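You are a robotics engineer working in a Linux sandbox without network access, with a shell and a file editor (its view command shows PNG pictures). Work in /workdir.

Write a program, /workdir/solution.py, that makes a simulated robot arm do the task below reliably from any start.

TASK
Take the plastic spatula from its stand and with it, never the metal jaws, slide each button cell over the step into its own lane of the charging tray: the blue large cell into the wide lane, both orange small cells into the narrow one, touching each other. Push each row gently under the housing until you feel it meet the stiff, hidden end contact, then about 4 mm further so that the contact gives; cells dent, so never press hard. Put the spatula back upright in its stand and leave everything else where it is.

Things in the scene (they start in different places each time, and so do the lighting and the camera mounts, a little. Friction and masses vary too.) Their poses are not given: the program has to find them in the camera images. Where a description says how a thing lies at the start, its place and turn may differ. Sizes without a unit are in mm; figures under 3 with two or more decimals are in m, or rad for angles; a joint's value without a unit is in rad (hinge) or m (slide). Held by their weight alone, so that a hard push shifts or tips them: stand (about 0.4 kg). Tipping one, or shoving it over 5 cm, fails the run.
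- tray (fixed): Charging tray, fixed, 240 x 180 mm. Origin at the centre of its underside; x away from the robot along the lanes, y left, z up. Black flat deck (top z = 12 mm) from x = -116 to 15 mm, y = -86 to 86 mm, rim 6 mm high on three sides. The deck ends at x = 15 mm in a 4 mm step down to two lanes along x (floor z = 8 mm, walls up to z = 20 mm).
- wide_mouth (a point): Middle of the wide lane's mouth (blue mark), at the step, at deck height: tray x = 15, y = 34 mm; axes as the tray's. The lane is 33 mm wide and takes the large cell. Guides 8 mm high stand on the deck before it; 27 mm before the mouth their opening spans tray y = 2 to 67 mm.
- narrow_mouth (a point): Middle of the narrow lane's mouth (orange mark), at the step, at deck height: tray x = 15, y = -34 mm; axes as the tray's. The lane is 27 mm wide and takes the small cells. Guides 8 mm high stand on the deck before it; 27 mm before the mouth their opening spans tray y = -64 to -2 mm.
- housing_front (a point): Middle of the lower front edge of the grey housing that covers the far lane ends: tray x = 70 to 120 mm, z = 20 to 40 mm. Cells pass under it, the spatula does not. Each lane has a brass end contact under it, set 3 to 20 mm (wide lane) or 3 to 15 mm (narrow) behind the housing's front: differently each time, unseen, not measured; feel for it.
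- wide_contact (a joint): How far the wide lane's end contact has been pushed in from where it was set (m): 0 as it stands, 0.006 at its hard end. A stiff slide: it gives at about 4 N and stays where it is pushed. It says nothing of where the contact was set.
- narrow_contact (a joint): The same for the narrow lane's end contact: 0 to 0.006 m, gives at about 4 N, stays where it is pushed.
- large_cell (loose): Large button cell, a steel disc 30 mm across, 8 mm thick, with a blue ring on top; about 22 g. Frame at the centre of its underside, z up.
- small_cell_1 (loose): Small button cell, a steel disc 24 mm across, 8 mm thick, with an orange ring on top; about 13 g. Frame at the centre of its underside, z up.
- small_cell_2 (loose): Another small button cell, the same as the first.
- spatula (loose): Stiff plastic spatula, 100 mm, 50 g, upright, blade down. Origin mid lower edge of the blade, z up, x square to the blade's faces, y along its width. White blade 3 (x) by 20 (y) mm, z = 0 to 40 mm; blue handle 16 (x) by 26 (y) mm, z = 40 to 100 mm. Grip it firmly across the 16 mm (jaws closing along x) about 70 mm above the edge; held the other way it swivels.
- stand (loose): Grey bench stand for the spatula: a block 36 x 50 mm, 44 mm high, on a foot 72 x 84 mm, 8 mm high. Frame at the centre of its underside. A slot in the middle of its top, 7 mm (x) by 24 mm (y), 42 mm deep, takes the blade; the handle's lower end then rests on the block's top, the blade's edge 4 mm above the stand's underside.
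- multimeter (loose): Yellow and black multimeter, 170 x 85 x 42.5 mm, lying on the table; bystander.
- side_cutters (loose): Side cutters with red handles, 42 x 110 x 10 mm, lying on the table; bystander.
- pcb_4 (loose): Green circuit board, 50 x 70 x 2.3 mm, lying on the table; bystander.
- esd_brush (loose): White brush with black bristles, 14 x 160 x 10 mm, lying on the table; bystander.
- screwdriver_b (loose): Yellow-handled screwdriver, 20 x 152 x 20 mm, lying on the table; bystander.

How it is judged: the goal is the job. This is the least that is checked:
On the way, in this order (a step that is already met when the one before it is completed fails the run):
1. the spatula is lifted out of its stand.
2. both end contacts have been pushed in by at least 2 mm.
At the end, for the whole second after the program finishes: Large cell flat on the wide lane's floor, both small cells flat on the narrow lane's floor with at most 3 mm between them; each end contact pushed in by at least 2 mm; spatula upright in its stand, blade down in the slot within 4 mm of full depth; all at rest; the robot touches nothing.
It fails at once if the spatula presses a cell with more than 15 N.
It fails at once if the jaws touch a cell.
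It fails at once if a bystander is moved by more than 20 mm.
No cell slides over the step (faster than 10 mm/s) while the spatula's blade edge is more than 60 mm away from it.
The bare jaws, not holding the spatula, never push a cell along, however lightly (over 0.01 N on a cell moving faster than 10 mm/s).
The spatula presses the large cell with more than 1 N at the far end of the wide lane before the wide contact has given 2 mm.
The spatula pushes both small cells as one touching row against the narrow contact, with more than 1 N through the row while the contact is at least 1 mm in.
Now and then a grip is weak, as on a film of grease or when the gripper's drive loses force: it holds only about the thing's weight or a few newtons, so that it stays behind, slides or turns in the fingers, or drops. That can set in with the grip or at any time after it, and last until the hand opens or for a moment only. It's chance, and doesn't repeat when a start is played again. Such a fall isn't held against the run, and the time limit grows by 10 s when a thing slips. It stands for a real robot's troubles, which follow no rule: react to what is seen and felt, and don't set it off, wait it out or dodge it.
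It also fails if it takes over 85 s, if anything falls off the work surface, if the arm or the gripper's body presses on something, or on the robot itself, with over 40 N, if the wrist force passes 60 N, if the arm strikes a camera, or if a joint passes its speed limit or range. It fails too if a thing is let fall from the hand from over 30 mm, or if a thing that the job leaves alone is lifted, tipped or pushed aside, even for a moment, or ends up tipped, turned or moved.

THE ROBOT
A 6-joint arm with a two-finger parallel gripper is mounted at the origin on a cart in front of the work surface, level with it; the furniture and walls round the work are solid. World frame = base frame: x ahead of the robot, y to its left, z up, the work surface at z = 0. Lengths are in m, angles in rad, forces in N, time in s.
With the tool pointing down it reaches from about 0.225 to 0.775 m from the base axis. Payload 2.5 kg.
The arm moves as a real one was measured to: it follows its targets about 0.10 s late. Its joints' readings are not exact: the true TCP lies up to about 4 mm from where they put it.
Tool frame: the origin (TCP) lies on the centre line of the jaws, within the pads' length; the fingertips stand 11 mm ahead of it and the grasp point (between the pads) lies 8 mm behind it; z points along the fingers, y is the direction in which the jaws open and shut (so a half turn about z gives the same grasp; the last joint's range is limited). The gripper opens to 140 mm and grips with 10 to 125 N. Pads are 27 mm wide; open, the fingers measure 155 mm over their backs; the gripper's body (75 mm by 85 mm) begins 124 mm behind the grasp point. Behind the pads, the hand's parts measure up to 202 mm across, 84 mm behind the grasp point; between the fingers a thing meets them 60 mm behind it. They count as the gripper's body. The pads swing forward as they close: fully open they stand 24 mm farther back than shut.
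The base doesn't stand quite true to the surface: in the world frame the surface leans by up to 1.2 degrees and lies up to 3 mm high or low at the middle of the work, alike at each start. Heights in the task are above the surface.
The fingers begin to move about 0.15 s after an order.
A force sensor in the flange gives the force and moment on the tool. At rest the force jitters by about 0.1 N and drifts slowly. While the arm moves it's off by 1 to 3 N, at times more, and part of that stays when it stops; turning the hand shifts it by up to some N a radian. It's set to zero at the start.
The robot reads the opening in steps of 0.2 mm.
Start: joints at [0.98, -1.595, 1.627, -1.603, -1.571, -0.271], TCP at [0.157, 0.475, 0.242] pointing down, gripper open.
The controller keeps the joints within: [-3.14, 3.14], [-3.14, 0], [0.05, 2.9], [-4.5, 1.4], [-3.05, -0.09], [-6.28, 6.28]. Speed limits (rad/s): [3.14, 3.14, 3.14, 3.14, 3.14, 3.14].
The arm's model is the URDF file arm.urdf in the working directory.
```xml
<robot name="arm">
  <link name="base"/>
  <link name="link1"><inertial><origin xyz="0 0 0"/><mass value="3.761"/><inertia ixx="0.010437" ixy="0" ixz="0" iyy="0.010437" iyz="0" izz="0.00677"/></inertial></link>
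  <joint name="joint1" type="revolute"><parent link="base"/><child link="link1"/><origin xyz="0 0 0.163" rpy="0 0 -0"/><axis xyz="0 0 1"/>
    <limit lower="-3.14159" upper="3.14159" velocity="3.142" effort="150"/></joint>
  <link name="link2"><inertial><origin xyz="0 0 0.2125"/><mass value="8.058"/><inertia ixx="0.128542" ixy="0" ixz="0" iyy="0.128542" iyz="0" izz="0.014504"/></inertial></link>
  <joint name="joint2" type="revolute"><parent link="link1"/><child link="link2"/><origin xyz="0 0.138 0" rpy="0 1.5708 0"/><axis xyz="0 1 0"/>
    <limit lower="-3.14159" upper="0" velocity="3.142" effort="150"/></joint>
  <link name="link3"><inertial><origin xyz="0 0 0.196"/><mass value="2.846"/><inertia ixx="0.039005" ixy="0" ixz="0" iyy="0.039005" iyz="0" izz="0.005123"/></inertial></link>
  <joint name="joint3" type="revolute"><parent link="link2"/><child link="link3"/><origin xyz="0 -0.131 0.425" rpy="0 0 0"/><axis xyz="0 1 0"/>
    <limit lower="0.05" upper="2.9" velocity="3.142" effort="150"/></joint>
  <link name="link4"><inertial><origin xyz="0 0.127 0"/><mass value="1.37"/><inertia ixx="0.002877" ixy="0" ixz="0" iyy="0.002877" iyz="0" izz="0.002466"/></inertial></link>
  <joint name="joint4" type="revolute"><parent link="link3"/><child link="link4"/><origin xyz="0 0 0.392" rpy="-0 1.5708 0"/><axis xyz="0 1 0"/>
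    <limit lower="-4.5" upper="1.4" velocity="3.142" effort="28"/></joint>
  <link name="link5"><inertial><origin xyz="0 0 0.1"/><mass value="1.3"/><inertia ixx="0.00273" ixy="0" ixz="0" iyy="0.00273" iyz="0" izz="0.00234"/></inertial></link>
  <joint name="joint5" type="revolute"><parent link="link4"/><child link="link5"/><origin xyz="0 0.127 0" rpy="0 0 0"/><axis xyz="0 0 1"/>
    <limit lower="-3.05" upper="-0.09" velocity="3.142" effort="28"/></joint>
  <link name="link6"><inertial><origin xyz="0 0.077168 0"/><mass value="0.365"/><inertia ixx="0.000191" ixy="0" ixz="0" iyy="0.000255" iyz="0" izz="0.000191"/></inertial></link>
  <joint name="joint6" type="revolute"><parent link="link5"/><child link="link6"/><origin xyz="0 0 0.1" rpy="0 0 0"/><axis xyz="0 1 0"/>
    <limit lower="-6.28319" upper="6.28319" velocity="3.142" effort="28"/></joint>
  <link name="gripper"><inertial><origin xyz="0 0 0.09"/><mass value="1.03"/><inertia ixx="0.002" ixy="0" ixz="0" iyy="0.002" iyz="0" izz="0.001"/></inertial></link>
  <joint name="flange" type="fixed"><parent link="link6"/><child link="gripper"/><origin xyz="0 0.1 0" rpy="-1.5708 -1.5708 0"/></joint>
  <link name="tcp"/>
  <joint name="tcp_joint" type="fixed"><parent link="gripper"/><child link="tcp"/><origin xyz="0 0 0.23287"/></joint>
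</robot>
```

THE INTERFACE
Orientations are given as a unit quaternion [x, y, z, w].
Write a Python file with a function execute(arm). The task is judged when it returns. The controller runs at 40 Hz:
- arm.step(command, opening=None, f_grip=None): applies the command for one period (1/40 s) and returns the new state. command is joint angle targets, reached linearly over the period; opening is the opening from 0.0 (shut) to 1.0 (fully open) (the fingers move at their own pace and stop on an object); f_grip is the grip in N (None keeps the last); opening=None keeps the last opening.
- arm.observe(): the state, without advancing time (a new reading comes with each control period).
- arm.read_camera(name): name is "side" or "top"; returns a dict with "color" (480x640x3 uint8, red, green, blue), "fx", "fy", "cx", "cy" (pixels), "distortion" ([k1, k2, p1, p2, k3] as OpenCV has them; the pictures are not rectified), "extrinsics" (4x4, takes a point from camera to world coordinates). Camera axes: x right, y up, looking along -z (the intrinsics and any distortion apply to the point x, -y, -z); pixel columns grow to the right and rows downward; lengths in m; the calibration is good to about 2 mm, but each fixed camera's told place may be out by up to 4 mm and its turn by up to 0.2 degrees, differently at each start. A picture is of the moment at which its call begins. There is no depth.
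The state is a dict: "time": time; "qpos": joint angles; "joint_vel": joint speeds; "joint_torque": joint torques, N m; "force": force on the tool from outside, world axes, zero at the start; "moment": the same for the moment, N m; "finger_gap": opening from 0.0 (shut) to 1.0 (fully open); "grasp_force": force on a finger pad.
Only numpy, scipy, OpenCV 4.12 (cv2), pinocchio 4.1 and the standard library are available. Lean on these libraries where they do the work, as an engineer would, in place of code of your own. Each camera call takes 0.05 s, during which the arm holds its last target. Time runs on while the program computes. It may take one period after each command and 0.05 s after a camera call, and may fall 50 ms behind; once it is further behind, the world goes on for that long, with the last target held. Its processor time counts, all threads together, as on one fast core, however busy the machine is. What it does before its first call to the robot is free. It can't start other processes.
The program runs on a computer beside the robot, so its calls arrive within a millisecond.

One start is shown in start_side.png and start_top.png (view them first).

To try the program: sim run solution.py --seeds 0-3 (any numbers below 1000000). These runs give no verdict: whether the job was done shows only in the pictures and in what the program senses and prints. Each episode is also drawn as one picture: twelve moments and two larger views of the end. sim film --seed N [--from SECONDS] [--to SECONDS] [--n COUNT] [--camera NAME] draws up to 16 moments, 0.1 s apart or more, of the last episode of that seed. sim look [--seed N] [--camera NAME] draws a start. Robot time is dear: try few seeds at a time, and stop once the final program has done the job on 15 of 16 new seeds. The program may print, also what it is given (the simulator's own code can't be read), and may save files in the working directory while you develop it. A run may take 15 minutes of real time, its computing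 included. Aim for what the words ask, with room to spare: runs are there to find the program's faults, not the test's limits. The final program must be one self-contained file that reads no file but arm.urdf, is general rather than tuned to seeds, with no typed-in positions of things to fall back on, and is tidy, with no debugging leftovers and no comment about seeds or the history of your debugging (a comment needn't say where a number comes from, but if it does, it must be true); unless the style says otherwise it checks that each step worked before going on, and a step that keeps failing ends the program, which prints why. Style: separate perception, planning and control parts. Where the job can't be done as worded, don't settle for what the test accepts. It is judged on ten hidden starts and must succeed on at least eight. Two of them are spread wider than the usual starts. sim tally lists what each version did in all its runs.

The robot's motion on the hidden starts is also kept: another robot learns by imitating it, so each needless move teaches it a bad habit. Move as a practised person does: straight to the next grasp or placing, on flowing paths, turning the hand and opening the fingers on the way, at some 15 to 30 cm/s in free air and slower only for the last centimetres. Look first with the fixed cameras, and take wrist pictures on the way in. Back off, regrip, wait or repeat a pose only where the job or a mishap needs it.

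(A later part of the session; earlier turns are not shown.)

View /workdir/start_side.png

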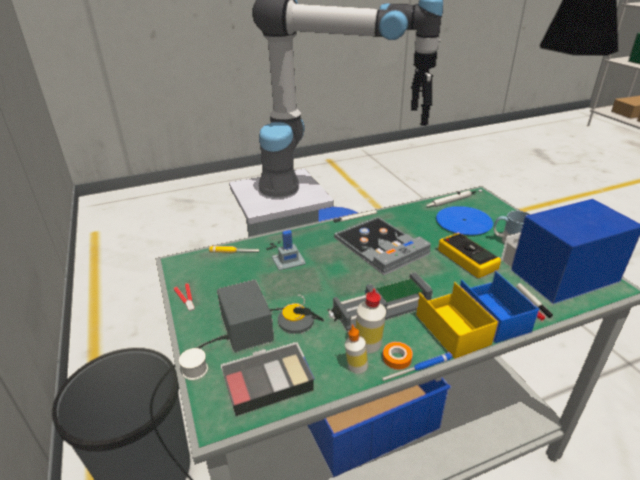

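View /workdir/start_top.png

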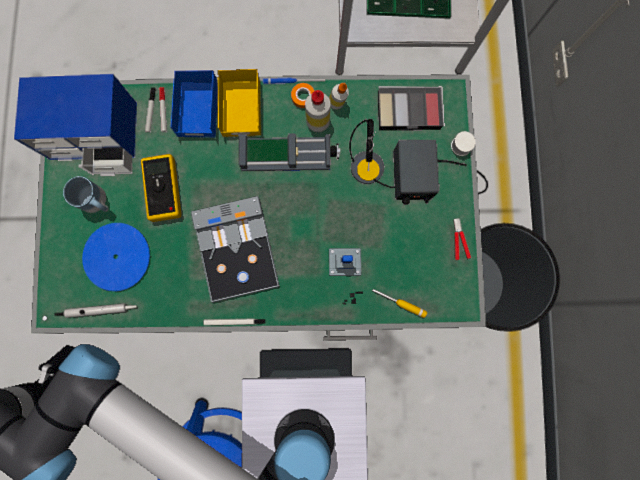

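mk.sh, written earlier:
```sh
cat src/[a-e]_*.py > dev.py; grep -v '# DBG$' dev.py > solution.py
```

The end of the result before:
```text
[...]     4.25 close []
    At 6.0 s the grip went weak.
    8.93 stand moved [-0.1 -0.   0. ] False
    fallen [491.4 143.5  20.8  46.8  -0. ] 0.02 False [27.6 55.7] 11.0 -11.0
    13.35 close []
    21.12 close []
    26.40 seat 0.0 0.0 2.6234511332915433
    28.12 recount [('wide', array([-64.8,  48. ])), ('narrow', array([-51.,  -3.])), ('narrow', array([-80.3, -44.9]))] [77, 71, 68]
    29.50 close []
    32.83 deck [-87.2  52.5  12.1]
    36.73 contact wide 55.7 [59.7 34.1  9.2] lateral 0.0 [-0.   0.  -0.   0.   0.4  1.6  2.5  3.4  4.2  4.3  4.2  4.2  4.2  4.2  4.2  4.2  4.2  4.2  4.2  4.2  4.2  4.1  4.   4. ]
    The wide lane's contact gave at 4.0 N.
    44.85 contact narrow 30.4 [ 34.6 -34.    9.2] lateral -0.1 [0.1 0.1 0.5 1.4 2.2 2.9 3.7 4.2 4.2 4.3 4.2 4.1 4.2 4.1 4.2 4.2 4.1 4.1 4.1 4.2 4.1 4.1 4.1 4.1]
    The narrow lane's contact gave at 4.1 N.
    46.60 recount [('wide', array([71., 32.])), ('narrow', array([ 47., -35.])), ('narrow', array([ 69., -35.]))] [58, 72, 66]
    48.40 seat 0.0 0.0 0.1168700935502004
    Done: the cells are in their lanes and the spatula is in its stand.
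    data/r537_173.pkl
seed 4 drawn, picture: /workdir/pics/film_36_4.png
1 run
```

```bash
cd /workdir; cat > t12.py <<'E'
exec(open('dev.py').read())
import pickle,glob
np.set_printoptions(precision=1,suppress=True,linewidth=200)
# raw blade-vs-tray offsets for every side picture taken over the deck, against the truth from the final cell position
for f in sorted(glob.glob('data/r*')):
    D=pickle.load(open(f,'rb')); S=D['shots']; L=D['log']; top,side=Picture(S[0][3]),Picture(S[1][3])
    a=fit_tray(top,search_tray(top)); cells=find_cells(top,on_bench(a)); b=align_on_cells(side,fit_tray(side,a),cells); Tb=on_bench(b)
    things=[(CELLS[c.lane],Tb@pose((*c.xy,DECK))) for c in cells]; bd=paint_out(side,things)
    last=Picture([s for s in S if s[0]=='top'][-1][3]); row=[c for c in find_cells(last,on_bench(a),paint_out(top,[(CELLS[c.lane],on_bench(a)@pose((*c.xy,DECK))) for c in cells])) if c.lane is NARROW]
    x0=min(c.xy[0] for c in row); xy,_=fit_parts(last,[CELLS[NARROW]],lambda v:[on_bench(a)@pose((*v,FLOOR))],(x0,-.034),(.0013,.0013),top.rgb)
    loc=apply(inv(Tb),L[:,7:10]); m=(abs(loc[:,1]+.034)<.012)&(loc[:,2]<.09)&(L[:,20]>40)&(-(L[:,17]-L[:,17].mean())/.395<-2.5)&(loc[:,0]>.01)
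    if not m.any(): continue
    k=np.flatnonzero(m)[-1]; ex=(xy[0]-.012)-(loc[k,0]+.0015-.0005)   # true minus joints, along tray x
    it=np.flatnonzero((L[:,15]>3.5)&(abs(loc[:,0]+.055)<.065)&(abs(loc[:,1])<.09)&(loc[:,2]<.09)&(L[:,20]>40))
    if not len(it): continue
    ez=.082-loc[it[0],2]; out=[]
    for n,t,H,s in S[2:]:
        h=apply(inv(Tb),H[:3,3])
        if n!='side' or not(-.12<h[0]<-.01 and abs(h[1])<.09 and h[2]<.11): continue
        p=Picture(s); V=pose(Tb[:3,:3]@(ex,0,ez))@H
        sh,off,err=sight_spatula(p,bd,V,np.zeros(3),things); ax=p.axes(H[:3,3])
        d=apply(pose(sh)@V@in_hand(off),(0,0,.02))-apply(V@in_hand((0,0,0)),(0,0,.02)); lat=ax[0]@d
        ty=Tb[:3,1]; v=ax[1]@d-lat*(ax[1]@ty)/(ax[0]@ty)
        out.append('%.1f(f%.1f e%.0f)'%(v/MM,abs(ax[0]@H[:3,1]),err))
    print(f,'ex %.1f ez %.1f'%(ex/MM,ez/MM),*out)
E
python t12.py
```

```text
data/r469_147.pkl ex 6.6 ez 0.1 -0.5(f1.0 e23) 1.8(f0.7 e26) -2.4(f0.1 e24)
data/r478_213.pkl ex 3.7 ez -0.1 -2.5(f1.0 e24) -2.0(f0.8 e24) -2.1(f1.0 e20)
data/r480_072.pkl ex -0.6 ez -1.1 -1.3(f1.0 e14) -0.7(f0.9 e16) 1.3(f0.4 e11)
data/r483_100.pkl ex 1.8 ez -0.0 1.2(f1.0 e15) 6.0(f1.0 e8) -0.2(f1.0 e13) 1.4(f1.0 e15) 1.5(f0.3 e13) 1.2(f0.9 e16)
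data/r487_006.pkl ex -2.0 ez 0.5 0.6(f0.7 e10) 2.1(f0.6 e13) 0.1(f0.9 e7)
data/r488_142.pkl ex 2.6 ez -0.1 1.5(f0.3 e15) -7.4(f1.0 e18) -2.0(f1.0 e16) 1.3(f1.0 e12) -0.8(f0.3 e19) 0.9(f0.5 e18) 2.6(f0.8 e15)
data/r491_093.pkl ex 1.2 ez 0.4 0.8(f1.0 e14) 0.4(f0.8 e14) 1.4(f1.0 e16)
data/r500_134.pkl ex 4.7 ez -3.7 -0.1(f1.0 e19) 1.8(f0.9 e22) -0.4(f0.1 e20)
data/r504_106.pkl ex 9.4 ez 0.1 1.9(f1.0 e18) -0.1(f0.9 e14) 1.4(f1.0 e26)
data/r512_199.pkl ex 8.2 ez 0.0 0.6(f1.0 e14) 2.1(f0.9 e23) -3.2(f0.2 e26)
data/r515_137.pkl ex 1.4 ez -0.0 2.7(f0.8 e13) 1.9(f0.2 e15) -1.1(f1.0 e14) -1.4(f0.2 e21) -1.6(f0.2 e21) 1.3(f0.6 e13) 3.2(f1.0 e11) 1.2(f1.0 e12)
data/r534_191.pkl ex -1.9 ez 0.0 1.2(f1.0 e12) 3.0(f0.9 e24) 0.5(f1.0 e15)
data/r537_173.pkl ex 0.9 ez 39.7 3.6(f1.0 e15) 2.2(f0.9 e21) 2.2(f1.0 e17)
data/r539_157.pkl ex -1.1 ez 0.2 1.5(f0.6 e24) 0.5(f0.8 e21) 1.3(f0.6 e17)
```

```bash
cd /workdir; python - <<'E'
from sub import sub
sub('src/b_see.py',('1 if name == "tray" else 2.2','1.3 if name == "tray" else 2.2'))
sub('src/c_plan.py',("TIGHTEST_TURN = ","LEEWAY = 5 * MM  # how far the blade's place along a lane may be out\nTIGHTEST_TURN = "))
sub('src/e_job.py',("farthest + FLEX + PRESS + 3 * MM, nearest - 4 * MM","farthest + LEEWAY + FLEX + PRESS + 1 * MM, nearest - LEEWAY"),
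("            if met_at is None:\n                return False\n","            if met_at is None:\n                return face_x > lane.contact_range()[1] + LEEWAY\n"),
("        if not robot.follow(points, through):","        if not robot.follow(points, through) or met_at is None:"))
E
sh mk.sh; python -m pyflakes solution.py 2>/dev/null; awk 'length>118' solution.py; sim run solution.py --seeds 300-307 | grep -v drawn
```

```text
solution.py:13:1: 'scipy.spatial.transform.Rotation' imported but unused
seed 300: ran (26.09 s, 0.32 s of it while the program computed)
  peaks (forces smoothed over 0.04 s; joint_speed as a share of its limit): {'wrist_N': 12.13, 'joint_speed': 0.55}
  printed:
    The wide lane's contact gave at 4.3 N.
    The narrow lane's contact gave at 4.3 N.
    Done: the cells are in their lanes and the spatula is in its stand.
seed 301: ran (26.24 s, 0.42 s of it while the program computed)
  peaks (forces smoothed over 0.04 s; joint_speed as a share of its limit): {'wrist_N': 9.49, 'joint_speed': 0.36}
  printed:
    The wide lane's contact gave at 4.1 N.
    The narrow lane's contact gave at 4.2 N.
    Done: the cells are in their lanes and the spatula is in its stand.
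seed 302: ran (24.91 s, 0.36 s of it while the program computed)
  peaks (forces smoothed over 0.04 s; joint_speed as a share of its limit): {'wrist_N': 10.9, 'joint_speed': 0.53}
  printed:
    The wide lane's contact gave at 4.2 N.
    The narrow lane's contact gave at 4.5 N.
    Done: the cells are in their lanes and the spatula is in its stand.
seed 303: ran (25.32 s, 0.35 s of it while the program computed)
  peaks (forces smoothed over 0.04 s; joint_speed as a share of its limit): {'wrist_N': 8.66, 'joint_speed': 0.58}
  printed:
    The wide lane's contact gave at 4.2 N.
    The narrow lane's contact gave at 4.1 N.
    Done: the cells are in their lanes and the spatula is in its stand.
seed 304: ran (26.74 s, 0.34 s of it while the program computed)
  peaks (forces smoothed over 0.04 s; joint_speed as a share of its limit): {'wrist_N': 9.78, 'joint_speed': 0.53}
  printed:
    The wide lane's contact gave at 4.2 N.
    The narrow lane's contact gave at 4.2 N.
    Done: the cells are in their lanes and the spatula is in its stand.
seed 305: ran (25.22 s, 0.3 s of it while the program computed)
  peaks (forces smoothed over 0.04 s; joint_speed as a share of its limit): {'wrist_N': 7.62, 'joint_speed': 0.4}
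  printed:
    The wide lane's contact gave at 4.1 N.
    The narrow lane's contact gave at 4.1 N.
    Done: the cells are in their lanes and the spatula is in its stand.
seed 306: ran (27.38 s, 0.43 s of it while the program computed)
  peaks (forces smoothed over 0.04 s; joint_speed as a share of its limit): {'wrist_N': 8.63, 'joint_speed': 0.68}
  printed:
    The narrow lane's contact gave at 4.2 N.
    The wide lane's contact gave at 4.1 N.
    Done: the cells are in their lanes and the spatula is in its stand.
seed 307: ran (23.97 s, 0.4 s of it while the program computed)
  peaks (forces smoothed over 0.04 s; joint_speed as a share of its limit): {'wrist_N': 11.49, 'joint_speed': 0.39}
  printed:
    The wide lane's contact gave at 4.2 N.
    The narrow lane's contact gave at 4.2 N.
    Done: the cells are in their lanes and the spatula is in its stand.
8 run
```

```bash
cd /workdir; cat > ends.py <<'E'
import cv2,glob,sys,numpy as np,os
o=[]
for s in range(int(sys.argv[1]),int(sys.argv[2])+1):
    im=cv2.imread(max(glob.glob('pics/film_*_%d.png'%s),key=os.path.getmtime))
    o.append(np.hstack([cv2.resize(im[815:965,140:340],None,fx=2.4,fy=2.4,interpolation=2),cv2.resize(im[840:990,800:930],None,fx=2.4,fy=2.4,interpolation=2)]))
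cv2.imwrite('m.png',np.vstack([np.hstack(o[i:i+2]) for i in range(0,len(o),2)]))
E
python ends.py 300 307; sed -i '/import Rotation/d' src/a_head.py; sh mk.sh; sed -n '1,/^# Control/p' solution.py | grep -n '#\|"""' | cut -c1-150
```

View /workdir/m.png

```text
1:"""Slide three button cells into their charging lanes with a spatula.
5:"""
19:# Calibration of the work surface against the robot's base: its slope along x and y
20:# (from touching it) and its height under the base axis (from the two cameras).
24:# The tray, in its own frame.
31:# The spatula and its stand.
38:# Points of the hand, from its grasp point.
45:    """A lane and the kind of cell that it takes."""
50:    deepest: float  # of the end contact, behind the housing's front
53:        """Nearest and farthest x of the full row's rear when it meets the end contact."""
63:    """The job cannot be finished; the message says why."""
67:    """A step went wrong, but may work at another try."""
71:    """The jaws have lost their force."""
75:    """The spatula has moved in the jaws."""
78:# ======================================================================
79:# Geometry and models
80:# ======================================================================
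89:    """Pose of a thing that stands on the bench at (x, y, yaw)."""
94:    """(x, y, z, yaw, pitch, roll) of a pose."""
116:# The bench frame is the base frame leaned and raised so that the work surface is z = 0.
121:    """Faces (corners, normal, paint) of an upright prism with an anticlockwise outline; in mm."""
153:# Faces are listed in the order in which they are drawn.
172:    """The spatula's pose in the hand for an offset (sideways, slid down, swivel) from a true grip."""
177:    """Height of the highest top of the things (faces, pose) under any of the points; 0 for the bench."""
189:# ======================================================================
190:# Perception
191:# ======================================================================
193:# Usual colours, which steady the fit where only a sliver of a face is seen.
195:SEEN_TOO_HIGH = 0.9 * MM  # bias of the blade's fit, from comparing it with where pushed cells lay
199:    """One camera picture with its calibration, in the bench frame."""
219:        """The point at the given height that shows at this pixel."""
224:        """Two unit vectors square to the line of sight to a point: a level one and a rising one."""
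231:        """The picture resampled on a level grid of a frame: rows along x, columns along y."""
242:    """Rigid parts (lists of faces), drawn over the patch of a picture that lies round them."""
267:        """Share of each pixel that each paint covers; paint 0 is the background."""
283:    """Adjust values until the parts, drawn at the poses place(values), match the picture.
289:    """
332:    """An earlier patch, darkened or brightened locally to match the open pixels of a later one."""
343:    """Rough (x, y, yaw) of the tray, by matching its pattern of brightness and colour."""
367:    """Rough (x, y, yaw) of the stand: a grey foot under a handle-sized blue blob."""
403:    """One (x, y, yaw) from two; the side camera judges distance along its sight poorly."""
414:    xy: np.ndarray  # in the tray's frame
418:    """The cells, told by their coloured rings. Those in the lanes need a backdrop to be found."""
432:        score[xs > 45 * MM] = np.minimum(arcs[0], arcs[1])[xs > 45 * MM]  # the housing may hide the front
448:    """The tray's (x, y, yaw) in the side camera, moved so that the cells lie where they are known to."""
456:    """The picture without the things (faces, pose), filled in from their surroundings."""
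466:    """For each pixel, from -1 to 1: does it show the blade, and does it show the handle?"""
475:    """A rough offset of the spatula in the hand that suits the picture clearly better, or None."""
497:    area = (votes * shown).sum(1) * 8 / 3 - 150 * np.abs(swivel[:, 0] - offset[2])  # in square mm
506:    """Fit the fingers and the spatula between them, starting from the given poses.
510:    """
531:    """Does the handle show just above the block of the stand at this pose?"""
538:    """Pose of a lying spatula, from its handle's middle, and the bearing and rise of its z axis."""
544:    """The fallen spatula as the top camera sees it: values for lying(), and whether it is on edge.
547:    """
585:    """Where tray and stand lie as the arm's joints measure it, and how the spatula sits in the hand.
590:    """
605:        """Matrix that picks a thing's shift out of the state."""
616:        """The spatula sits in the hand as the stand lay under it."""
624:        """The closing jaws found the standing spatula this far ahead of their middle."""
629:        """The spatula may have moved in the hand by about this much."""
638:        """Where the blade's middle should lie from a thing's origin, and its change with the state."""
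650:        """With the hand at this pose, the blade's edge met the tray at this height."""
660:    """What is known of tray, stand, cells and spatula, and the looks that keep it up to date."""
667:        self.cells = find_cells(top, on_bench(tray))  # those that still need a push
683:        """What there is to stand or lie on, as the arm's joints measure it."""
691:        """A quick look for a large slip of the spatula in the hand, which the belief then takes on.
694:        """
709:        """A glance, and then a measurement of the blade against the tray or stand that it hangs over."""
718:        # Heights show poorly on a blade seen nearly edge-on, and against the plain grey stand.
729:        """Look from above for the cells that need a push; reached is how far each lane was pushed."""
737:            if len(row) == lane.count - 1 and reached[lane] > 35 * MM:  # hidden by the housing
744:        """With the arm out of the way: None if it stands in its stand, else as find_fallen() gives it."""
762:# ======================================================================
763:# Planning
764:# ======================================================================
766:# Paths are rows of (x, y, z, yaw, pitch, roll); a radian of turn counts as this much travel.
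771:CLEARANCE = 1.5 * MM  # of the blade's edge over the deck or the lane's floor
772:PRESS = 4 * MM  # how far an end contact is pushed in
773:FLEX = 0.9 * MM  # of arm and grip, from first feeling an end contact until it gives
774:LEEWAY = 5 * MM  # how far the blade's place along a lane may be out
776:# A disc on a turning blade rolls as a cart would whose axle lay this many radii ahead of its centre.
781:    """Dense path through the points, each inner corner cut from its radius before to after it."""
795:    """One point of the path for each control period; speed is a limit or a function of the points."""
816:    """Distance to the tray's nearest rim, guide or wall, on a grid of 1 mm centred on its origin."""
835:    """Way of the middle of the blade's pushing face over the deck, as rows of (x, y, yaw)."""
838:    parks_at: Cell = None  # the cell as it is left, if it is only moved out of the way
842:    """Candidate ways to push one cell, given as tracks of its axle point and their headings."""
852:        standoff = np.minimum(standoff, (standoff + room) / 2)  # as much room behind the blade as before it
863:        # Less room will do between the guides, and for a cell that is leaving a wall.
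874:        """The cost of passing with so much room."""
878:        """Cost and index of the best route with the other cells where they are."""
890:    """Is the cell so near its lane, or in it, that a push along the lane will do?"""
895:    """Smooth curves that bring a cell to its lane's mouth, heading along the lane."""
920:    """Cost and pushes of the best order for taking each cell along one of its routes."""
931:    """Costs and pushes of the short straight moves that are open to the cells, most promising first."""
941:            if abs(yaw) > np.pi / 2:  # push with the blade's back and spare the hand half a turn
948:    """Pushes for all the cells; if they block each other, one is first moved out of the way."""
967:    """The track carried on along the lane up to end_x, as rows of (x, y, z, yaw) of the pushing face."""
977:    """Speed limits for positions of the pushing face: slow to meet the cell, at the step, and to feel."""
985:    """Those cells of one lane that need a push: not one that lies deep in it or will be pushed by the next."""
994:    """A hand pose on a lying spatula, slanted so that the hand can stand it upright; None if there is no room."""
1006:    """A hand pose straight over a lying spatula, where the pads get most of it, and the width they meet."""
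1023:    """Values for lying() that put the spatula between stand and tray, its handle away from the base."""
1029:# ======================================================================
1030:# Control
```

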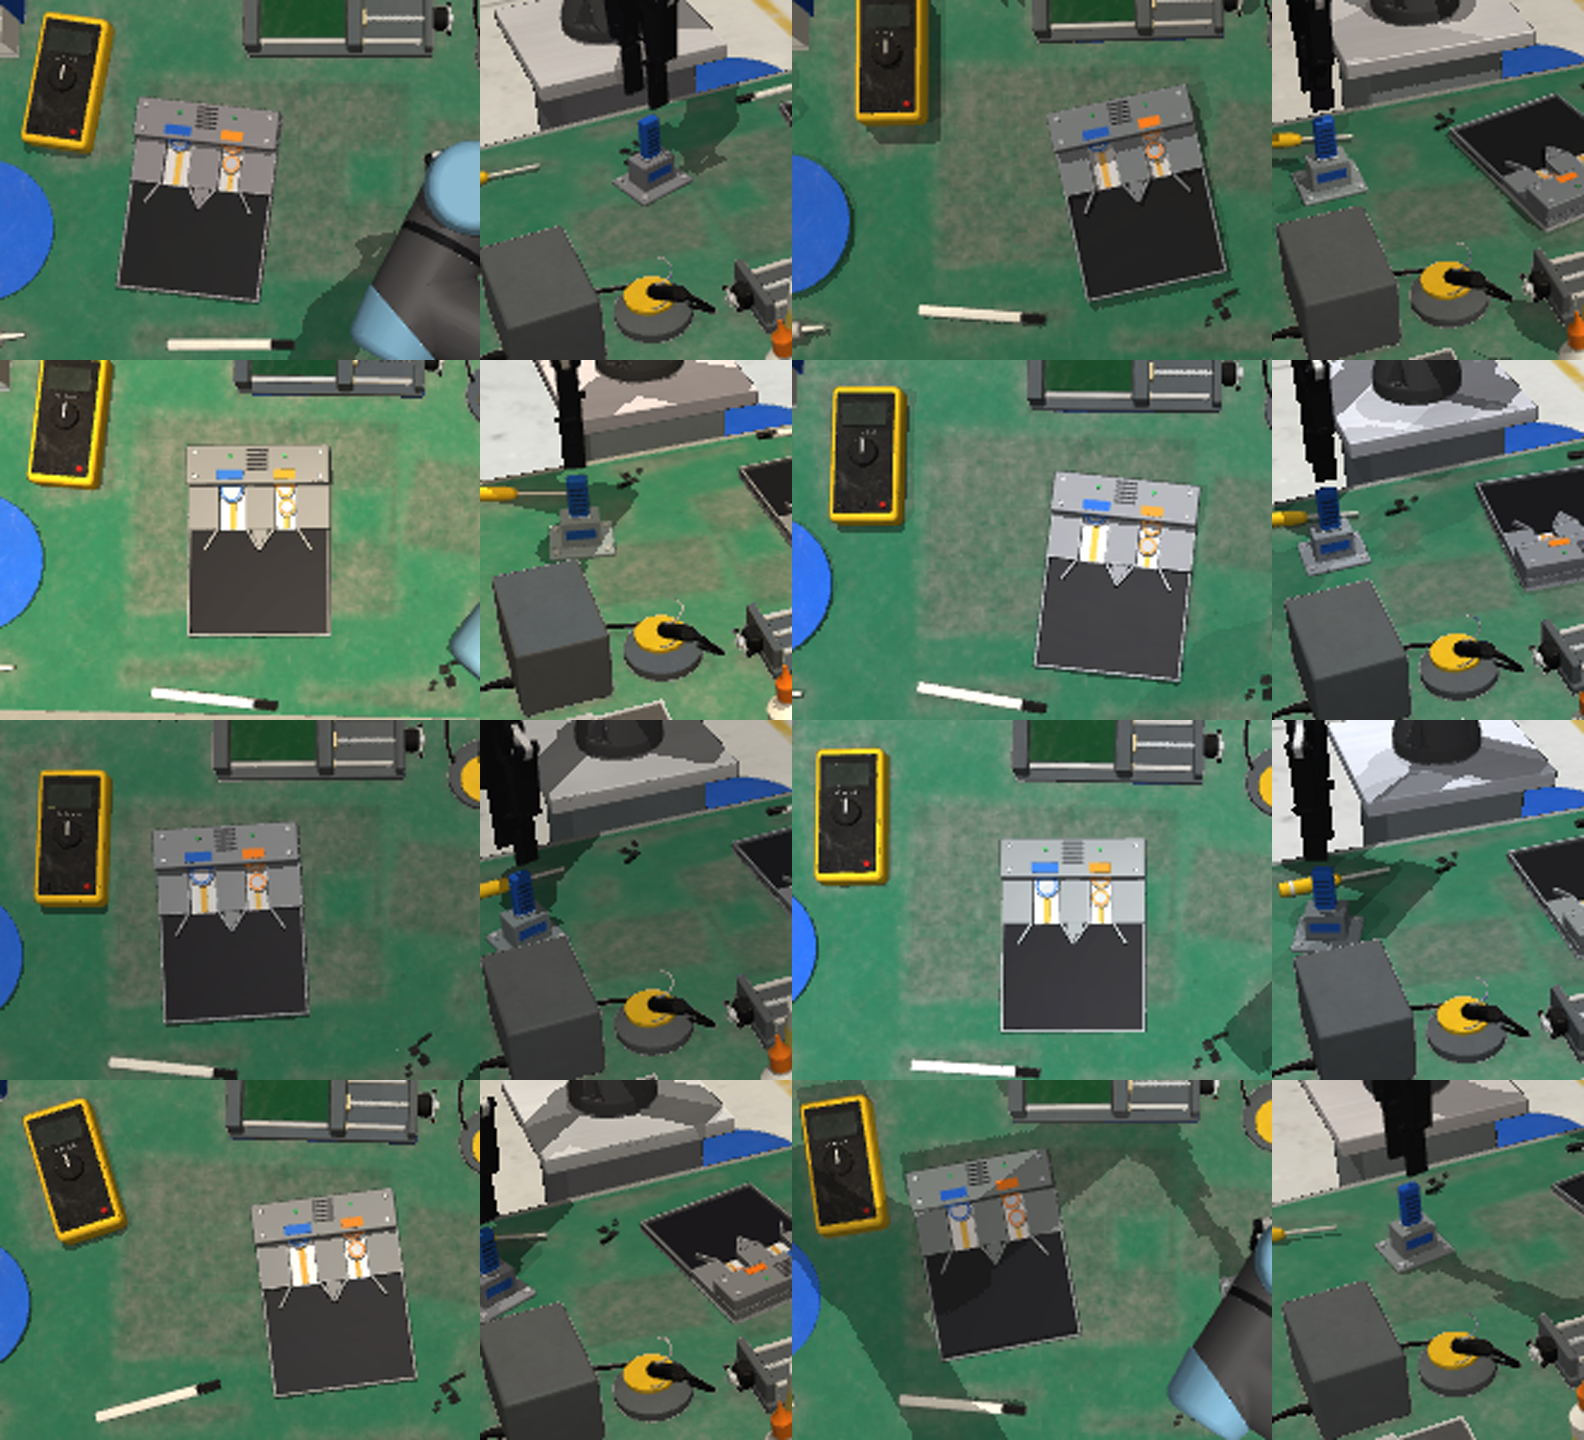

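```bash
cd /workdir; python - <<'E'
from sub import sub
sub('src/b_see.py',
(("def stands_in","def lying"),'''def handle_blueness(side, stand):
    """How blue the picture is all along the handle of a spatula seated in the stand at this pose."""
    pixels = side.project(apply(stand, np.array([[0, 0, 62], [0, 0, 78], [0, 0, 94]]) * MM))
    return min(blueness(cv2.getRectSubPix(side.rgb, (3, 3), tuple(pixel))).mean() for pixel in pixels)


'''),
("        side_stand = fit_stand(side, stand + (side_tray - tray) * (1, 1, 0))\n",
'''        expected = stand + (side_tray - tray) * (1, 1, 0)
        side_stand = fit_stand(side, expected)
        if np.any(np.abs(side_stand - expected) > (9 * MM, 6 * MM, 0.1)):  # partly hidden from the side
            side_stand = expected
'''),
("        self.top_backdrop, self.side_backdrop = (","        self.handle_blue = handle_blueness(side, self.side_view[\"stand\"])\n        self.top_backdrop, self.side_backdrop = ("),
("    def nearest(self, point):",'''    def stands_upright(self, side):
        """Does this side picture show the spatula seated in its stand?"""
        return handle_blueness(side, self.side_view["stand"]) > 0.5 * self.handle_blue

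    def nearest(self, point):'''),
('stands_in(side, self.side_view["stand"])','self.stands_upright(side)'))
sub('src/e_job.py',('stands_in(self.robot.picture("side"), self.scene.side_view["stand"])','self.scene.stands_upright(self.robot.picture("side"))'),
('stands_in(robot.picture("side"), scene.side_view["stand"])','scene.stands_upright(robot.picture("side"))'))
E
sh mk.sh; python -m pyflakes solution.py; grep -c stands_in solution.py; python - <<'E'
exec(open('/workdir/solution.py').read())
import pickle,glob
for f in sorted(glob.glob('/workdir/data/r*')):
    S=pickle.load(open(f,'rb'))['shots']; top,side=Picture(S[0][3]),Picture(S[1][3]); a=fit_tray(top,search_tray(top)); T=on_bench(fit_stand(side,search_stand(top,on_bench(a))))
    sd=[s for s in S if s[0]=='side']; print(['%.2f'%handle_blueness(Picture(s[3]),T) for s in (sd[0],sd[-1],sd[3])],end=' ')
E
echo; sim run solution.py --seeds 400-407 | grep -v drawn
```

```text
0
['0.34', '0.35', '-0.28'] ['0.30', '0.31', '-0.27'] ['0.26', '0.23', '-0.11'] ['0.18', '0.21', '-0.27'] ['0.22', '0.25', '-6.06'] ['0.32', '0.34', '-0.19'] ['0.39', '0.38', '-7.30'] ['0.37', '0.38', '-0.32'] ['0.41', '0.42', '-0.21'] ['0.41', '0.41', '-0.24'] ['0.22', '0.21', '-0.23'] ['0.37', '0.38', '-0.25'] ['0.25', '0.28', '0.28'] ['0.36', '0.35', '-0.36'] 
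seed 400: ran (23.86 s, 0.38 s of it while the program computed)
  peaks (forces smoothed over 0.04 s; joint_speed as a share of its limit): {'wrist_N': 8.66, 'joint_speed': 0.36}
  printed:
    The narrow lane's contact gave at 4.2 N.
    The wide lane's contact gave at 4.2 N.
    Done: the cells are in their lanes and the spatula is in its stand.
seed 401: ran (26.06 s, 0.41 s of it while the program computed)
  peaks (forces smoothed over 0.04 s; joint_speed as a share of its limit): {'wrist_N': 10.78, 'joint_speed': 0.63}
  printed:
    The wide lane's contact gave at 4.2 N.
    The narrow lane's contact gave at 4.3 N.
    Done: the cells are in their lanes and the spatula is in its stand.
seed 402: ran (27.27 s, 0.34 s of it while the program computed)
  peaks (forces smoothed over 0.04 s; joint_speed as a share of its limit): {'wrist_N': 8.05, 'joint_speed': 0.68}
  printed:
    The narrow lane's contact gave at 4.2 N.
    The wide lane's contact gave at 4.3 N.
    Done: the cells are in their lanes and the spatula is in its stand.
seed 403: ran (27.17 s, 0.45 s of it while the program computed)
  peaks (forces smoothed over 0.04 s; joint_speed as a share of its limit): {'wrist_N': 7.58, 'joint_speed': 0.51}
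  printed:
    The wide lane's contact gave at 4.2 N.
    The narrow lane's contact gave at 4.2 N.
    Done: the cells are in their lanes and the spatula is in its stand.
seed 404: ran (24.72 s, 0.38 s of it while the program computed)
  peaks (forces smoothed over 0.04 s; joint_speed as a share of its limit): {'wrist_N': 9.31, 'joint_speed': 0.33}
  printed:
    The wide lane's contact gave at 4.3 N.
    The narrow lane's contact gave at 4.2 N.
    Done: the cells are in their lanes and the spatula is in its stand.
seed 405: ran (31.32 s, 0.37 s of it while the program computed)
  peaks (forces smoothed over 0.04 s; joint_speed as a share of its limit): {'wrist_N': 9.94, 'joint_speed': 0.63}
  printed:
    At 4.9 s the grip went weak.
    The wide lane's contact gave at 4.1 N.
    The narrow lane's contact gave at 4.1 N.
    Done: the cells are in their lanes and the spatula is in its stand.
seed 406: ran (26.47 s, 0.38 s of it while the program computed)
  peaks (forces smoothed over 0.04 s; joint_speed as a share of its limit): {'wrist_N': 8.57, 'joint_speed': 0.73}
  printed:
    The narrow lane's contact gave at 4.2 N.
    The wide lane's contact gave at 4.0 N.
    Done: the cells are in their lanes and the spatula is in its stand.
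seed 407: ran (24.02 s, 0.33 s of it while the program computed)
  peaks (forces smoothed over 0.04 s; joint_speed as a share of its limit): {'wrist_N': 10.8, 'joint_speed': 0.31}
  printed:
    The wide lane's contact gave at 4.1 N.
    The narrow lane's contact gave at 4.2 N.
    Done: the cells are in their lanes and the spatula is in its stand.
8 run
```

```bash
cd /workdir; sim run solution.py --seeds 408-415 | grep -v drawn; sim tally | tail -22; python ends.py 400 407; mv m.png m1.png; python ends.py 408 415
```

View /workdir/m1.png

View /workdir/m.png

```text
seed 408: ran (26.63 s, 0.31 s of it while the program computed)
  peaks (forces smoothed over 0.04 s; joint_speed as a share of its limit): {'wrist_N': 9.38, 'joint_speed': 0.42}
  printed:
    At 4.3 s the grip went weak.
    The narrow lane's contact gave at 4.3 N.
    The wide lane's contact gave at 4.2 N.
    Done: the cells are in their lanes and the spatula is in its stand.
seed 409: ran (25.0 s, 0.35 s of it while the program computed)
  peaks (forces smoothed over 0.04 s; joint_speed as a share of its limit): {'wrist_N': 9.94, 'joint_speed': 0.58}
  printed:
    The wide lane's contact gave at 4.2 N.
    The narrow lane's contact gave at 4.2 N.
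    Done: the cells are in their lanes and the spatula is in its stand.
seed 410: ran (25.25 s, 0.33 s of it while the program computed)
  peaks (forces smoothed over 0.04 s; joint_speed as a share of its limit): {'wrist_N': 10.83, 'joint_speed': 0.43}
  printed:
    The wide lane's contact gave at 4.2 N.
    The narrow lane's contact gave at 4.2 N.
    Done: the cells are in their lanes and the spatula is in its stand.
seed 411: ran (27.87 s, 0.37 s of it while the program computed)
  peaks (forces smoothed over 0.04 s; joint_speed as a share of its limit): {'wrist_N': 9.11, 'joint_speed': 0.56}
  printed:
    The wide lane's contact gave at 4.2 N.
    The narrow lane's contact gave at 4.1 N.
    Done: the cells are in their lanes and the spatula is in its stand.
seed 412: ran (26.97 s, 0.33 s of it while the program computed)
  peaks (forces smoothed over 0.04 s; joint_speed as a share of its limit): {'wrist_N': 9.29, 'joint_speed': 0.63}
  printed:
    The wide lane's contact gave at 4.0 N.
    The narrow lane's contact gave at 4.2 N.
    Done: the cells are in their lanes and the spatula is in its stand.
seed 413: ran (28.47 s, 0.35 s of it while the program computed)
  peaks (forces smoothed over 0.04 s; joint_speed as a share of its limit): {'wrist_N': 9.24, 'joint_speed': 0.33}
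  printed:
    At 4.7 s the grip went weak.
    The wide lane's contact gave at 4.2 N.
    The narrow lane's contact gave at 4.2 N.
    Done: the cells are in their lanes and the spatula is in its stand.
seed 414: ran (26.0 s, 0.25 s of it while the program computed)
  peaks (forces smoothed over 0.04 s; joint_speed as a share of its limit): {'wrist_N': 10.14, 'joint_speed': 0.51}
  printed:
    The wide lane's contact gave at 4.2 N.
    The narrow lane's contact gave at 4.3 N.
    Done: the cells are in their lanes and the spatula is in its stand.
seed 415: ran (26.02 s, 0.35 s of it while the program computed)
  peaks (forces smoothed over 0.04 s; joint_speed as a share of its limit): {'wrist_N': 8.26, 'joint_speed': 0.44}
  printed:
    The wide lane's contact gave at 4.1 N.
    The narrow lane's contact gave at 4.2 N.
    Done: the cells are in their lanes and the spatula is in its stand.
8 run
versions 1-9: 21 runs
version 10, exp.py: 1 runs, on seeds 4; peak wrist force 48 N, highest fall 43 mm, largest shift of a thing to be left alone 0 mm
version 11, exp.py: 1 runs, on seeds 8; peak wrist force 10 N, highest fall 0 mm, largest shift of a thing to be left alone 0 mm
version 12, exp.py: 1 runs, on seeds 9; peak wrist force 9 N, highest fall 0 mm, largest shift of a thing to be left alone 0 mm
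version 13, exp.py: 1 runs, on seeds 10; peak wrist force 10 N, highest fall 0 mm, largest shift of a thing to be left alone 0 mm
version 14, exp.py: 3 runs, on seeds 117,141-142; peak wrist force 13 N, highest fall 0 mm, largest shift of a thing to be left alone 0 mm
version 15, solution.py: 4 runs, on seeds 200-203; peak wrist force 13 N, highest fall 0 mm, largest shift of a thing to be left alone 0 mm
version 16, exp.py: 1 runs, on seeds 4; peak wrist force 9 N, highest fall 0 mm, largest shift of a thing to be left alone 0 mm
version 17, exp.py: 1 runs, on seeds 5; peak wrist force 8 N, highest fall 47 mm, largest shift of a thing to be left alone 0 mm
version 18, exp.py: 1 runs, on seeds 5; peak wrist force 9 N, highest fall 47 mm, largest shift of a thing to be left alone 0 mm
version 19, exp.py: 1 runs, on seeds 4; peak wrist force 9 N, highest fall 38 mm, largest shift of a thing to be left alone 0 mm
version 20, solution.py: 8 runs, on seeds 300-307; peak wrist force 12 N, highest fall 0 mm, largest shift of a thing to be left alone 0 mm
version 21, solution.py as it stands: 16 runs, on seeds 400-415; peak wrist force 11 N, highest fall 0 mm, largest shift of a thing to be left alone 0 mm
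```

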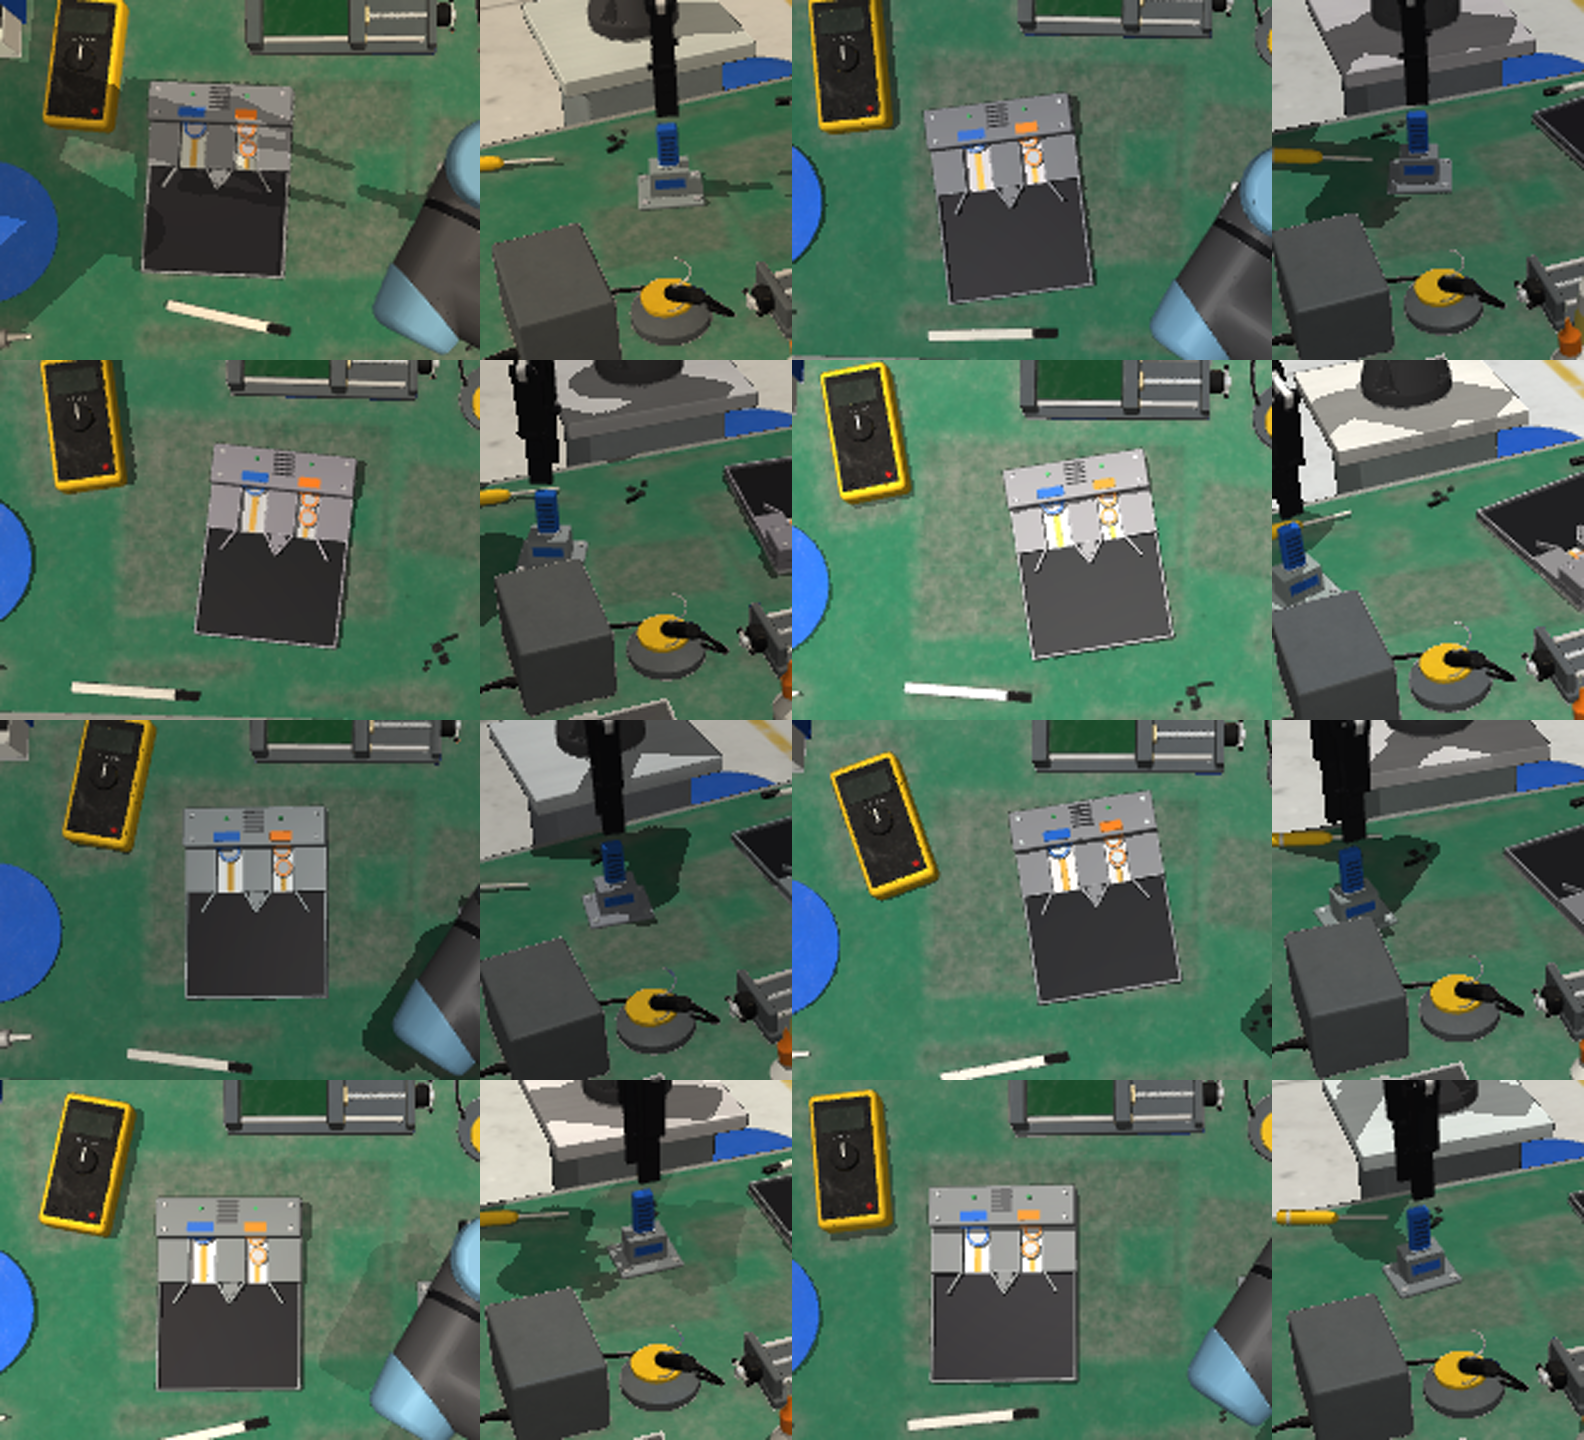

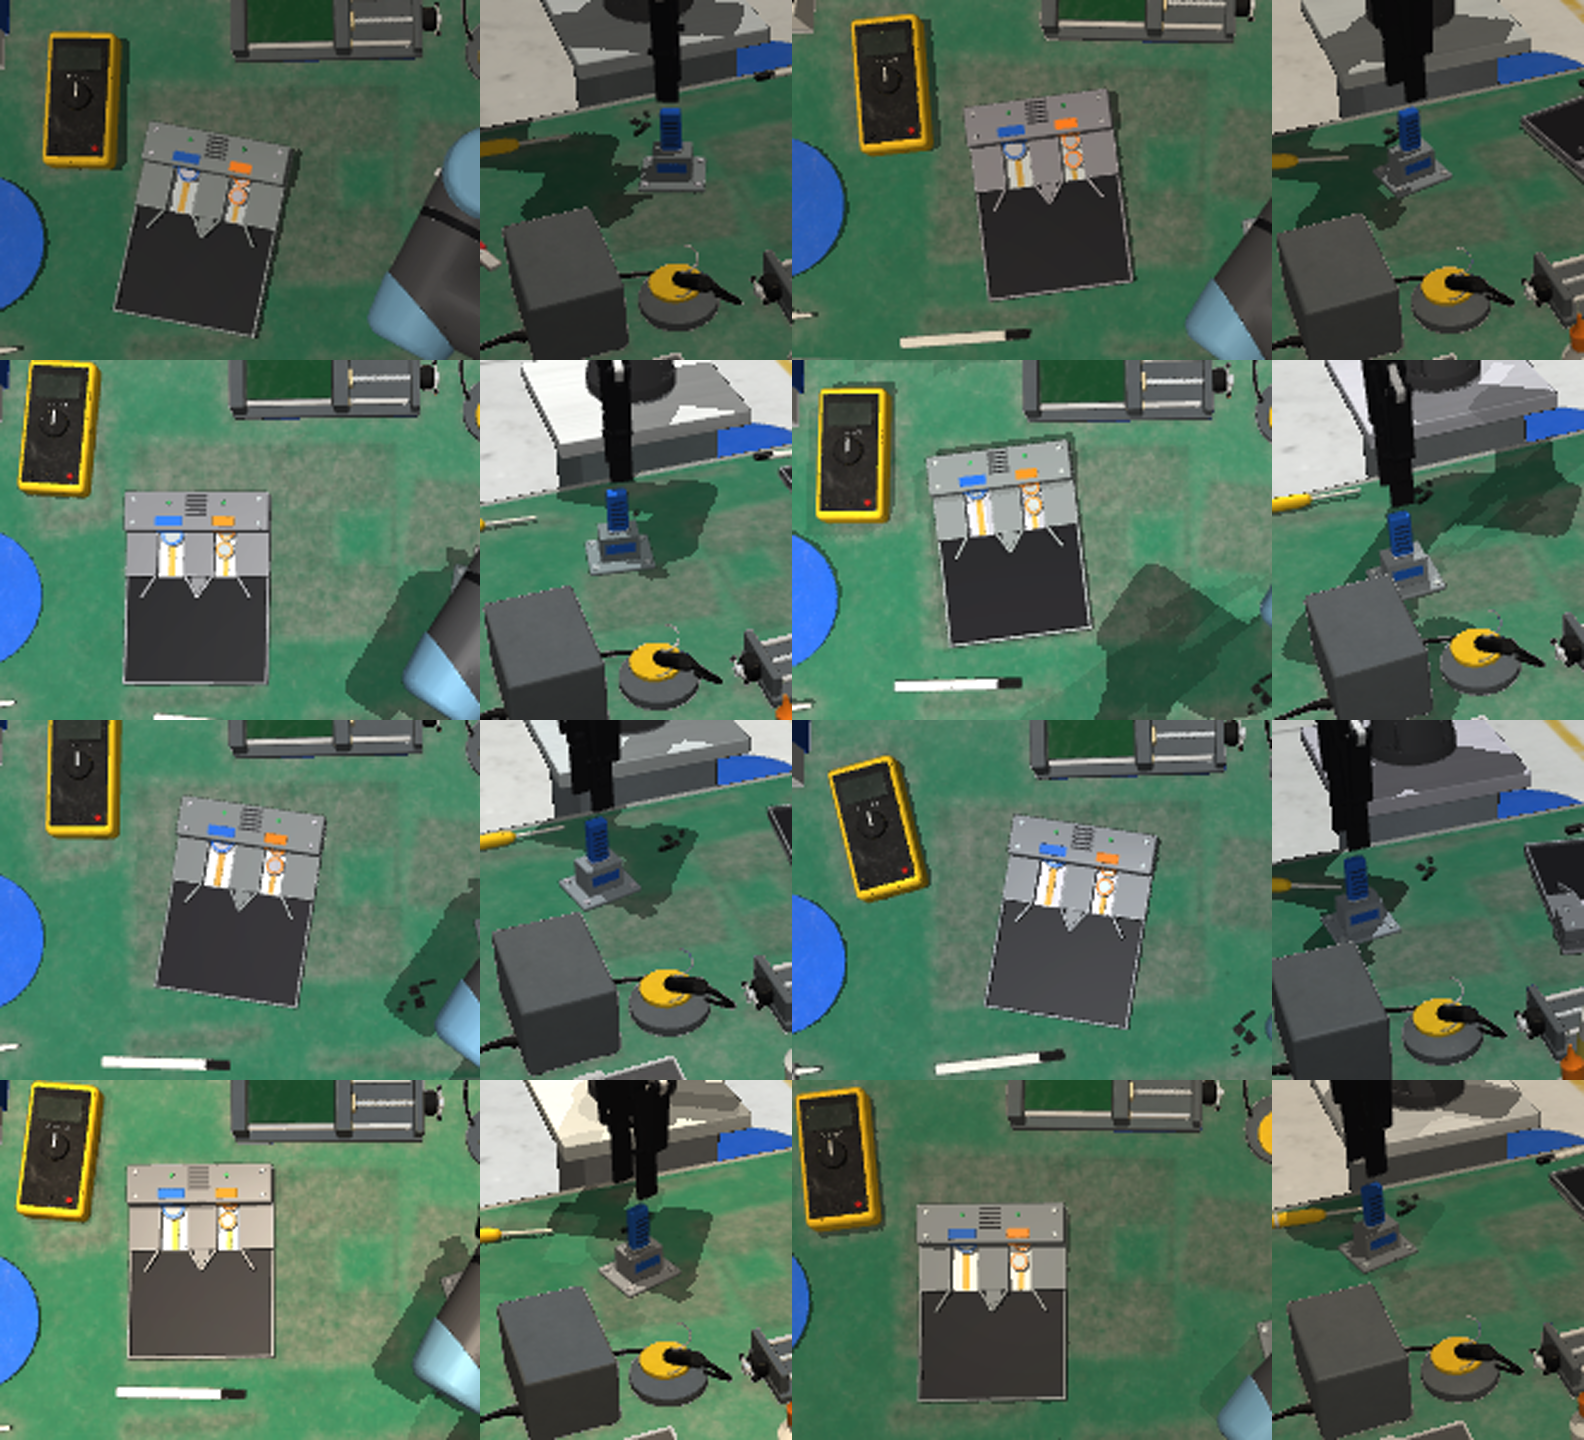

